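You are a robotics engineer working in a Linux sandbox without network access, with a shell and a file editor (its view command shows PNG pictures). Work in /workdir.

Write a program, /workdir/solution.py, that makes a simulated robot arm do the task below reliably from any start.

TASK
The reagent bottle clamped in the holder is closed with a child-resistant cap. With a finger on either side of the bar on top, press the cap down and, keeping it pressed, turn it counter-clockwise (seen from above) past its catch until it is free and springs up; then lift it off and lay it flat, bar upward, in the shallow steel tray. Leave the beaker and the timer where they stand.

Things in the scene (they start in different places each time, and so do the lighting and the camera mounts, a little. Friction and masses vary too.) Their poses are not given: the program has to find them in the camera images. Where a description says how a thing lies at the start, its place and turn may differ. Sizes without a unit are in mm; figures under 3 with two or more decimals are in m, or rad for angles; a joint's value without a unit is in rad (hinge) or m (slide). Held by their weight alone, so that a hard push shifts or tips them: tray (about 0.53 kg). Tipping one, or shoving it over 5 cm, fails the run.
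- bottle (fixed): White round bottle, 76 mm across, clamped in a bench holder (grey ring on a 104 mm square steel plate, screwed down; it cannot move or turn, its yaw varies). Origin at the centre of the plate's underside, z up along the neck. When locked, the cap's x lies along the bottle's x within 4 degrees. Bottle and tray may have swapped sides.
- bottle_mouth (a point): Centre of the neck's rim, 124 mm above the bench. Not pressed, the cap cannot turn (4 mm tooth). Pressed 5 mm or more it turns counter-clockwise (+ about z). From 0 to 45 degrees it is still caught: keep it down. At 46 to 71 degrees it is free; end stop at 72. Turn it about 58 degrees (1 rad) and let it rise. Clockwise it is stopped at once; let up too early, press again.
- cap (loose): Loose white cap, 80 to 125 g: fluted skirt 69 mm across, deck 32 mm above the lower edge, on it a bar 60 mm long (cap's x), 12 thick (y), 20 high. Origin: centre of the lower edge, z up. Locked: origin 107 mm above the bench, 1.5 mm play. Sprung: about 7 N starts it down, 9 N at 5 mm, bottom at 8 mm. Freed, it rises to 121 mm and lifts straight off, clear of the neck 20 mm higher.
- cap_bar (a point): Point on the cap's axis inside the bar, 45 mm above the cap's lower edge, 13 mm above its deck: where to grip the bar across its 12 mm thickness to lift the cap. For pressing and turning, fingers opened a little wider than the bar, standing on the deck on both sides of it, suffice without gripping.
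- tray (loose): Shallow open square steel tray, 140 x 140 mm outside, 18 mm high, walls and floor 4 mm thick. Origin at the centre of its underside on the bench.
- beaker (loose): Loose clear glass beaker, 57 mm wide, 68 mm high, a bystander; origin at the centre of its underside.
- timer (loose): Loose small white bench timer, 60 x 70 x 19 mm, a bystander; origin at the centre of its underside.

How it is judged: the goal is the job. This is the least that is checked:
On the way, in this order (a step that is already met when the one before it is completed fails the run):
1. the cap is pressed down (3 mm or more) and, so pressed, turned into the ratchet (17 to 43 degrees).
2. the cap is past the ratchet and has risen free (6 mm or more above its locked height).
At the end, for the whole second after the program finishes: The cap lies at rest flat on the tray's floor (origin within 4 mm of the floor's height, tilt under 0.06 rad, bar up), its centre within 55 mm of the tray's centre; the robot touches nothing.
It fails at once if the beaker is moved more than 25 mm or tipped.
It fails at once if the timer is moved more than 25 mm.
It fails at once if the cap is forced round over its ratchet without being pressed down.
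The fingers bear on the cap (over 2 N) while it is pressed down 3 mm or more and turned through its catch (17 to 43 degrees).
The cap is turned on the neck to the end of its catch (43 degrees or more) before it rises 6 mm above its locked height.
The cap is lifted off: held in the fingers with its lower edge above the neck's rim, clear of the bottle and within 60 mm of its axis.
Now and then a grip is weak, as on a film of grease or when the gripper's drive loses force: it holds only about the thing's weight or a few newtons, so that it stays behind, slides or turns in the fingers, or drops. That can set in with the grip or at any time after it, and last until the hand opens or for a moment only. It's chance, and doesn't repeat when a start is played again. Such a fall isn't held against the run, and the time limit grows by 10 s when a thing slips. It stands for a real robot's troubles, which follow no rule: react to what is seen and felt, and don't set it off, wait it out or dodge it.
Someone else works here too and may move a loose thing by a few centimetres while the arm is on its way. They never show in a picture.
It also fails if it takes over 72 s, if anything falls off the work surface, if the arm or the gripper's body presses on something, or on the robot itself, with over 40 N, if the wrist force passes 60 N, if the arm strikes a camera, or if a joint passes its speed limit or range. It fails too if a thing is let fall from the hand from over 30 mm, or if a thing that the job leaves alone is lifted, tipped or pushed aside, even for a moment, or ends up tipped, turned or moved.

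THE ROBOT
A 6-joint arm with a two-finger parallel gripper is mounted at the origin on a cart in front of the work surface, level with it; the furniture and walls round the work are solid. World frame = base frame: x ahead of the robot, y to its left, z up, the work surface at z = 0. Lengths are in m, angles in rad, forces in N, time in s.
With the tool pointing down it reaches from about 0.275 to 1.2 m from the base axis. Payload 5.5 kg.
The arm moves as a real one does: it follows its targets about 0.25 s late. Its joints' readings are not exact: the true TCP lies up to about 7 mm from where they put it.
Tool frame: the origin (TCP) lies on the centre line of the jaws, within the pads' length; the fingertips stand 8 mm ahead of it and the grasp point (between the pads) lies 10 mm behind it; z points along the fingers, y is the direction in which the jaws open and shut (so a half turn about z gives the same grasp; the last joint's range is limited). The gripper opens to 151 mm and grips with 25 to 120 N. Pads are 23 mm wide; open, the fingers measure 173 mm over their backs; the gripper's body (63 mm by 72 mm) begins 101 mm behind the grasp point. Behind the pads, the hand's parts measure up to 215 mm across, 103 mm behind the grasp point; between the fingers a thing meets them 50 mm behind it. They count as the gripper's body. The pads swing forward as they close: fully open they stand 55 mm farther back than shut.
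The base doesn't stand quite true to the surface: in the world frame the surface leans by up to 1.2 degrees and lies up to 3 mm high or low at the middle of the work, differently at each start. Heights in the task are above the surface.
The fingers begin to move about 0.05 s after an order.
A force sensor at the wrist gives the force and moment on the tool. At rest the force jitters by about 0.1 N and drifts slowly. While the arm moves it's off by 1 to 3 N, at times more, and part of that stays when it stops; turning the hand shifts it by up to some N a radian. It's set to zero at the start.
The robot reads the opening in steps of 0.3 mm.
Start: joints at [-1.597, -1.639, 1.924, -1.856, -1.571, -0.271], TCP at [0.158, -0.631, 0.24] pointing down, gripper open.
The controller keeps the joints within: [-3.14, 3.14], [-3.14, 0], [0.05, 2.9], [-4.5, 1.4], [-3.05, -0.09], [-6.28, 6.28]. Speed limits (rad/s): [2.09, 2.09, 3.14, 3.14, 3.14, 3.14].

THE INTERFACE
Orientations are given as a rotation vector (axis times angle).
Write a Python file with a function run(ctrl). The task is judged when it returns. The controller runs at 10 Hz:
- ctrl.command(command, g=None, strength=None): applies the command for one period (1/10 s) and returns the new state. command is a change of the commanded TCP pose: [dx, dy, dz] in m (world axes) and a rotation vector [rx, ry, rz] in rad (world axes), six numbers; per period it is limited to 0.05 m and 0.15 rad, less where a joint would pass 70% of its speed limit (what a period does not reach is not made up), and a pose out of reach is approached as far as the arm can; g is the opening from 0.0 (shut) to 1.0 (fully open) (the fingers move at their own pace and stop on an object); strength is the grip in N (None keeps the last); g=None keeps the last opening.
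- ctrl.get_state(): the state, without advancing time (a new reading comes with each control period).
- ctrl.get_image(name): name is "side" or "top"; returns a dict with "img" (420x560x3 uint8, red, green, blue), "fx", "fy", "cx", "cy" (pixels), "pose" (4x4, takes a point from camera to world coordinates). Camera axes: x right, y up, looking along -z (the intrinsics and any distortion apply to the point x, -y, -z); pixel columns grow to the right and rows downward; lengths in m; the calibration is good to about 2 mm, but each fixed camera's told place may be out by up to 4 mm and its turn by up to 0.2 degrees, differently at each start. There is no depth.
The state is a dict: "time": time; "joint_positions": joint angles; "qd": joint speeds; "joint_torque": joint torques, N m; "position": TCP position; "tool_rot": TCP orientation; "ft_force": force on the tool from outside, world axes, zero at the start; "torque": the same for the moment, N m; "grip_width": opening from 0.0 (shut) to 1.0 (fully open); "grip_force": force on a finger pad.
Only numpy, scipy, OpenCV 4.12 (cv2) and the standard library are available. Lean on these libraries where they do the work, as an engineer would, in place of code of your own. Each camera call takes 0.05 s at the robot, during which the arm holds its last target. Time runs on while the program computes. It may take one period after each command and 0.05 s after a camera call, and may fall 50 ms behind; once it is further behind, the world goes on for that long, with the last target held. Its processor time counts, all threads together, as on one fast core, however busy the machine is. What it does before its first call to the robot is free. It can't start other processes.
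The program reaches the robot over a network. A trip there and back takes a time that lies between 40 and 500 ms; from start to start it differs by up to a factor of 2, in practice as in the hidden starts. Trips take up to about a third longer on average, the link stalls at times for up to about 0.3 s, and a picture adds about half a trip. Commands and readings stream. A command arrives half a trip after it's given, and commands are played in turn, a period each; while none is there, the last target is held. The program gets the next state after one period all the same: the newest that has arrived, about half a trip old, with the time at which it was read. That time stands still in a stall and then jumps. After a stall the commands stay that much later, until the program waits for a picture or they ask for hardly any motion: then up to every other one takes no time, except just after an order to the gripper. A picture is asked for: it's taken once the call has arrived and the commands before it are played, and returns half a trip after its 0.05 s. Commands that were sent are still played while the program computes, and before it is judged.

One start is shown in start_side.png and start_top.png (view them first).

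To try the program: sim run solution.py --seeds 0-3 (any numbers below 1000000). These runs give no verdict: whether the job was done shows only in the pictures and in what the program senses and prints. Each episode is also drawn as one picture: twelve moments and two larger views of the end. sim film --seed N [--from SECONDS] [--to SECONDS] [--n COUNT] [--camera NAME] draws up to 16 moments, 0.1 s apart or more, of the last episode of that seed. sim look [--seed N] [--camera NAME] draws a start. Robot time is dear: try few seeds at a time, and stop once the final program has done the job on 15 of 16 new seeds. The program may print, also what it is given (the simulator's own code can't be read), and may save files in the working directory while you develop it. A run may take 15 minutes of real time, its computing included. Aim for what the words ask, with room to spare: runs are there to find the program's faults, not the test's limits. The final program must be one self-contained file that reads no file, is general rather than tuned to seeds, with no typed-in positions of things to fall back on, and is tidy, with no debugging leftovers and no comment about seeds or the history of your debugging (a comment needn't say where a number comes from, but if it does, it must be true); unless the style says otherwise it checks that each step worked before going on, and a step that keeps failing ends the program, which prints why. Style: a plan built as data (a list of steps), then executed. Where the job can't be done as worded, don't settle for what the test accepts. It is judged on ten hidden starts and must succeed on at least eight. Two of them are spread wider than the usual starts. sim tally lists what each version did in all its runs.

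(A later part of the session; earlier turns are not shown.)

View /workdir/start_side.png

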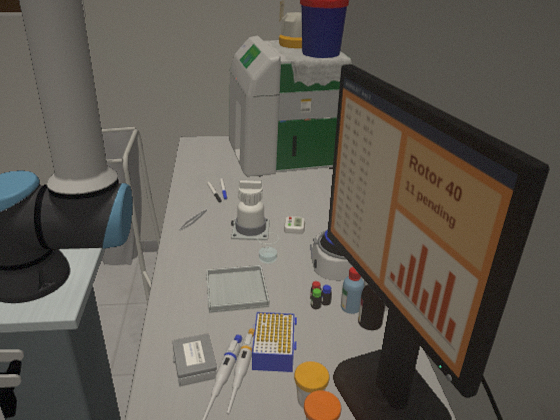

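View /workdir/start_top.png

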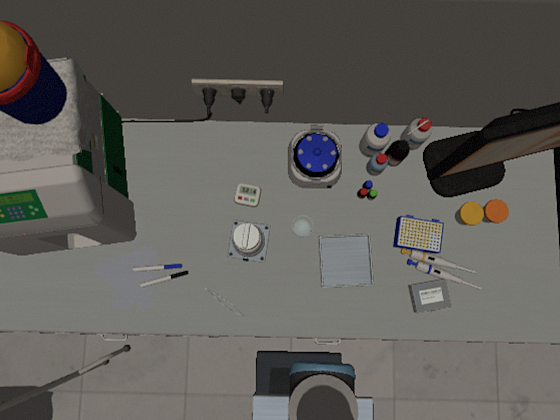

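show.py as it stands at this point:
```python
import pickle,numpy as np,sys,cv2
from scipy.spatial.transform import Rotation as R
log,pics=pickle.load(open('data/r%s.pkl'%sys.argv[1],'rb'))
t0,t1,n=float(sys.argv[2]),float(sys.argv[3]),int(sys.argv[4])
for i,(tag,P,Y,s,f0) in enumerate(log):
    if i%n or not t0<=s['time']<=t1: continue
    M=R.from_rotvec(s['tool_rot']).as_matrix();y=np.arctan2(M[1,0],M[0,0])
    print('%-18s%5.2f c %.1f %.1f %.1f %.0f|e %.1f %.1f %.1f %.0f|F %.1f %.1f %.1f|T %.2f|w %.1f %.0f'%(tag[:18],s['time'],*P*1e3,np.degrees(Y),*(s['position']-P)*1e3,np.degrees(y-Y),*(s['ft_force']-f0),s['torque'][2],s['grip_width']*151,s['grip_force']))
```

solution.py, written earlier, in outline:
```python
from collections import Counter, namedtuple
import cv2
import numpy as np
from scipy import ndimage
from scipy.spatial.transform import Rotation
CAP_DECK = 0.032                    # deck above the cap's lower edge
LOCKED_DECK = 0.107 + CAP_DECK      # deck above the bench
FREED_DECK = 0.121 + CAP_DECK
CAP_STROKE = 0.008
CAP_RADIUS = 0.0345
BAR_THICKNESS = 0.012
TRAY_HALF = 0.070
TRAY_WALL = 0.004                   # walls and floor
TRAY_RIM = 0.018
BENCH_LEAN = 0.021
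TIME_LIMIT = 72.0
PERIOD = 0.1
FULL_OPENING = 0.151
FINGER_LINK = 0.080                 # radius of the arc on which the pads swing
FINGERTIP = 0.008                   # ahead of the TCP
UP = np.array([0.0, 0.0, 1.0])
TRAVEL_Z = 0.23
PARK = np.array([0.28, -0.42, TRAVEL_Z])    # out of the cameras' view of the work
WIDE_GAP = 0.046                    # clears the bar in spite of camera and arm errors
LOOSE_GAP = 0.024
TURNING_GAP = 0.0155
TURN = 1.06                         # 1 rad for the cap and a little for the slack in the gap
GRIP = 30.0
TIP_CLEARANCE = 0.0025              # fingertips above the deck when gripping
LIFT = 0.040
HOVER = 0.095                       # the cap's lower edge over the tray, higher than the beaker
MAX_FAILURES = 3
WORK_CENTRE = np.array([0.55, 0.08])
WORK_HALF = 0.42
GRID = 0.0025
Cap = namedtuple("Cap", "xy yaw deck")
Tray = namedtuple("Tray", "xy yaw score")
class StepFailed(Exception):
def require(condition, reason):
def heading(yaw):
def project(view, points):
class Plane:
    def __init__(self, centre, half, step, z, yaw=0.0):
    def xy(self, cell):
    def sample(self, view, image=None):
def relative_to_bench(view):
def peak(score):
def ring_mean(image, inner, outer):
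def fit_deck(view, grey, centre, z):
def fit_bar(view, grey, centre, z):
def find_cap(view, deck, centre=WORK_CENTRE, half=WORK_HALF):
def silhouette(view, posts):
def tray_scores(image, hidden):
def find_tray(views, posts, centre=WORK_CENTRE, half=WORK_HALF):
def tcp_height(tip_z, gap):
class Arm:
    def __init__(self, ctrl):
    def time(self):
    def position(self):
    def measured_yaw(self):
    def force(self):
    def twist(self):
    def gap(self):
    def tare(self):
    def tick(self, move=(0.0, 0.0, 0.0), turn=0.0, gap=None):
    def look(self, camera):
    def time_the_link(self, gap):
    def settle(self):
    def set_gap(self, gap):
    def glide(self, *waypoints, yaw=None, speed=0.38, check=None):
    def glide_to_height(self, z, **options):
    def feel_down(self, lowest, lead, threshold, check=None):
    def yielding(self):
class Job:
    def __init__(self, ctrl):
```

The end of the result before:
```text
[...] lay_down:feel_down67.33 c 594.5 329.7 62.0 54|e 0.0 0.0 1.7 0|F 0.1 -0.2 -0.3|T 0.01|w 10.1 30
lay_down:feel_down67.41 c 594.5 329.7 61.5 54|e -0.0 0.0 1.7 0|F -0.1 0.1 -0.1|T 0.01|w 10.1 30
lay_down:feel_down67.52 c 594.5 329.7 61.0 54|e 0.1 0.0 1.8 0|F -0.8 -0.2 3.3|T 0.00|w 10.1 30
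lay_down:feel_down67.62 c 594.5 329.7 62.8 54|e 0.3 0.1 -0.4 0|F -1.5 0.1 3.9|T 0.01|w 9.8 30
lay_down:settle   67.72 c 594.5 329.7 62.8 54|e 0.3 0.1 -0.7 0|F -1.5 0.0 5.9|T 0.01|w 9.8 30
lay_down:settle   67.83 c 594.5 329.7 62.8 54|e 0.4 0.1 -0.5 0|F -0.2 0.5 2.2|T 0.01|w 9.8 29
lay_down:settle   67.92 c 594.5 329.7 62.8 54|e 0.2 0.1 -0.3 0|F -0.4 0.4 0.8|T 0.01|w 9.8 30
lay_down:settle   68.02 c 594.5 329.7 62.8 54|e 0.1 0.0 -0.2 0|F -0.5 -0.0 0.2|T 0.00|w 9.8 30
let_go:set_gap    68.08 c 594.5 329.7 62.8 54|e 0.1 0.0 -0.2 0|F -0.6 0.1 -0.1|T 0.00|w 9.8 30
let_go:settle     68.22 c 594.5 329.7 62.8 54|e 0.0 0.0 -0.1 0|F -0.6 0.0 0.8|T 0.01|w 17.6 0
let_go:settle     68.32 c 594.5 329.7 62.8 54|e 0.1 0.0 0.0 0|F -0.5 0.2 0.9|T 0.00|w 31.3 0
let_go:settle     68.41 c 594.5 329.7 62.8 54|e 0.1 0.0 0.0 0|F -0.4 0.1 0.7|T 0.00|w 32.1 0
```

View /workdir/pics/film_29_27.png

```bash
cd /workdir; python3 show.py 402786 55 62 2; python3 - <<'E'
import pickle,cv2,numpy as np
from solution import *
log,p=pickle.load(open('data/r402786.pkl','rb'))
T=[]
for n,t,v in p:
    if n=='top':
        print(t,find_cap(v,.036)); T.append(cv2.resize(v['img'][160:270,150:330,::-1],None,fx=4,fy=4,interpolation=cv2.INTER_CUBIC))
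cv2.imwrite('o.png',np.vstack([np.hstack(T[:2]),np.hstack(T[2:4])]))
E
```

View /workdir/o.png

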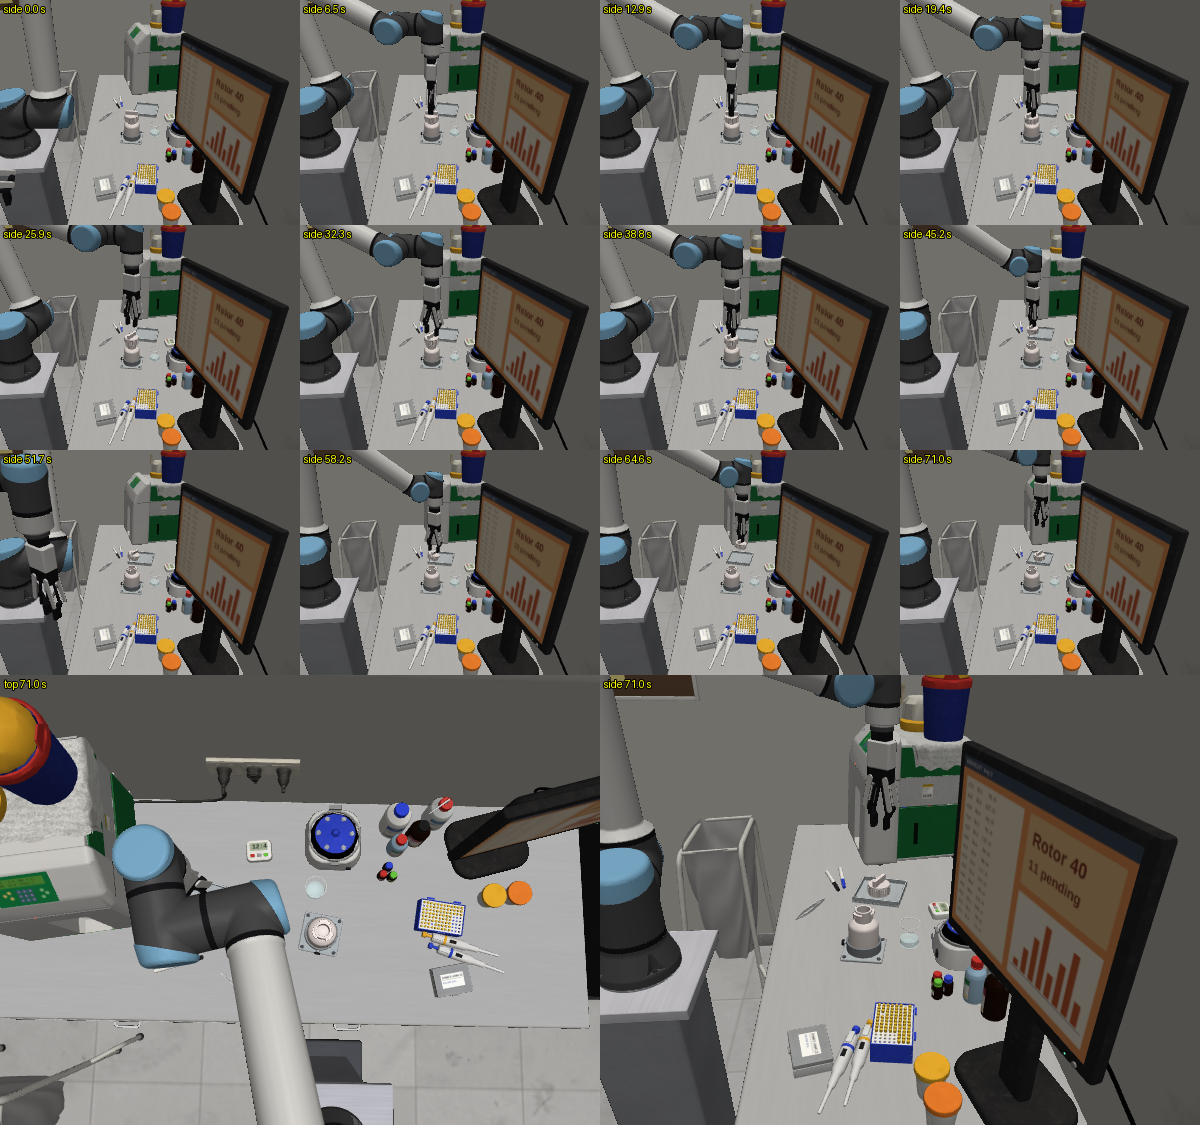

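```text
reach_for_cap:glid55.10 c 400.6 -100.3 230.0 53|e -40.5 -115.2 0.1 -0|F 0.3 -0.5 -2.4|T 0.01|w 46.1 0
reach_for_cap:glid55.32 c 427.3 -29.6 230.0 53|e -39.8 -115.7 -0.0 -0|F -0.3 1.2 0.6|T 0.01|w 46.1 0
reach_for_cap:glid55.52 c 453.8 40.6 230.0 53|e -40.1 -117.4 0.0 -0|F 2.3 -2.1 0.5|T 0.00|w 46.1 0
reach_for_cap:glid55.70 c 479.0 107.5 230.0 54|e -41.3 -120.7 0.3 -0|F -0.2 1.5 -0.7|T 0.00|w 46.1 0
reach_for_cap:glid55.92 c 502.2 168.9 230.0 54|e -36.7 -108.2 0.6 -0|F 0.8 0.6 1.2|T 0.00|w 46.1 0
reach_for_cap:glid56.11 c 522.4 222.4 230.0 54|e -34.0 -99.6 0.8 -0|F 0.3 -0.5 2.3|T 0.00|w 46.1 0
reach_for_cap:glid56.32 c 538.9 266.2 230.0 54|e -28.2 -82.2 0.8 -0|F -1.3 0.5 0.5|T 0.01|w 46.1 0
reach_for_cap:glid56.52 c 551.2 298.7 230.0 54|e -22.2 -64.3 0.7 -0|F -0.5 2.4 0.9|T 0.01|w 46.1 0
reach_for_cap:glid56.72 c 558.7 318.7 230.0 54|e -15.4 -44.1 0.4 -0|F 1.3 1.4 -1.8|T 0.00|w 46.1 0
reach_for_cap:glid56.92 c 561.2 325.4 230.0 54|e -7.8 -22.5 0.2 -0|F 2.3 1.7 -0.3|T 0.01|w 46.1 0
reach_for_cap:glid57.12 c 561.2 325.4 216.4 54|e -2.4 -6.9 13.5 -0|F 0.1 0.9 -0.1|T 0.00|w 46.1 0
reach_for_cap:glid57.32 c 561.2 325.4 179.9 54|e -0.3 -1.6 43.7 0|F 0.2 0.5 0.9|T 0.01|w 46.1 0
reach_for_cap:glid57.52 c 561.2 325.4 132.1 54|e 0.5 -0.2 67.9 -0|F 1.0 1.1 -0.3|T 0.01|w 46.1 0
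reach_for_cap:glid57.72 c 561.2 325.4 88.2 54|e 1.0 0.2 72.3 -0|F 1.3 0.3 -0.4|T -0.00|w 46.1 0
reach_for_cap:glid57.92 c 561.2 325.4 62.1 54|e 1.0 0.2 54.2 -0|F 0.6 -0.1 -1.1|T 0.01|w 46.1 0
reach_for_cap:sett58.11 c 561.2 325.4 58.6 54|e 0.5 0.1 23.6 -0|F 1.1 -0.6 -1.5|T 0.01|w 46.1 0
reach_for_cap:sett58.29 c 561.2 325.4 58.6 54|e 0.0 -0.0 6.9 -0|F 0.9 -0.8 3.5|T 0.01|w 46.1 2
reach_for_cap:sett58.51 c 561.2 325.4 58.6 54|e 2.2 0.4 3.5 -0|F -1.2 -3.8 34.4|T 0.11|w 46.1 17
reach_for_cap:sett58.72 c 561.2 325.4 58.6 54|e 3.1 0.5 3.2 -0|F -0.9 -5.1 39.1|T 0.12|w 46.1 19
reach_for_cap:feel58.92 c 564.4 325.9 61.1 54|e 0.1 -0.0 0.6 -0|F 0.1 -0.0 0.2|T 0.13|w 46.1 20
reach_for_cap:feel59.12 c 564.4 325.9 59.8 54|e 0.3 0.0 1.9 -0|F 0.4 -0.7 3.8|T 0.14|w 46.1 22
reach_for_cap:glid59.32 c 564.4 325.9 64.5 54|e 0.9 0.1 -3.1 -0|F 2.1 1.0 7.4|T 0.07|w 46.1 23
reach_for_cap:sett59.51 c 564.4 325.9 67.3 54|e -0.1 0.3 -5.3 -0|F 2.1 6.1 -12.1|T -0.05|w 46.1 14
reach_for_cap:sett59.60 c 564.4 325.9 67.3 54|e -1.2 0.2 -4.7 0|F 1.6 6.9 -25.7|T -0.08|w 46.1 7
reach_for_cap:sett59.92 c 564.4 325.9 67.3 54|e -2.9 -0.4 -3.5 0|F 2.0 5.3 -38.6|T 0.00|w 46.1 1
grip:set_gap      60.12 c 561.4 325.4 64.0 54|e -0.0 0.0 0.1 0|F 0.1 0.2 -0.2|T 0.01|w 46.1 1
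grip:settle       60.19 c 561.4 325.4 64.0 54|e -0.0 0.0 0.1 0|F 0.0 0.1 -0.2|T 0.00|w 46.1 0
grip:settle       60.51 c 561.4 325.4 64.0 54|e 0.6 0.1 0.7 -0|F 0.0 0.3 5.7|T -0.01|w 12.3 29
lift:glide        60.72 c 561.4 325.4 65.8 54|e 0.6 0.1 -1.1 -0|F 0.3 0.1 5.7|T -0.02|w 12.3 29
lift:glide        60.92 c 561.4 325.4 79.2 54|e 0.5 0.2 -14.5 0|F 0.2 0.3 5.4|T -0.02|w 12.3 29
lift:glide        61.10 c 561.4 325.4 101.0 54|e 0.0 0.0 -34.4 0|F -0.4 0.8 -0.5|T -0.01|w 11.5 28
lift:glide        61.30 c 561.4 325.4 122.7 54|e -0.3 -0.1 -46.2 -0|F -0.5 1.0 -2.9|T 0.00|w 10.1 30
lift:glide        61.51 c 561.4 325.4 136.1 54|e -0.2 0.0 -40.4 0|F -0.4 0.1 -2.7|T 0.00|w 10.1 30
lift:settle       61.72 c 561.4 325.4 137.9 54|e -0.0 0.0 -21.1 0|F 0.0 0.2 -2.9|T 0.01|w 10.1 30
lift:settle       61.91 c 561.4 325.4 137.9 54|e -0.0 0.0 -7.3 0|F -0.3 0.6 -2.1|T 0.01|w 10.1 30
0.1333 Cap(xy=array([0.54794224, 0.02878245]), yaw=np.float64(-0.15707963267948966), deck=0.036)
28.9917 Cap(xy=array([0.54965089, 0.02872347]), yaw=np.float64(0.9162978572970231), deck=0.036)
52.4 Cap(xy=array([0.56137919, 0.32548474]), yaw=np.float64(0.9424777960769379), deck=0.036)
53.3083 Cap(xy=array([0.56123794, 0.32538696]), yaw=np.float64(0.9424777960769379), deck=0.036)
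```

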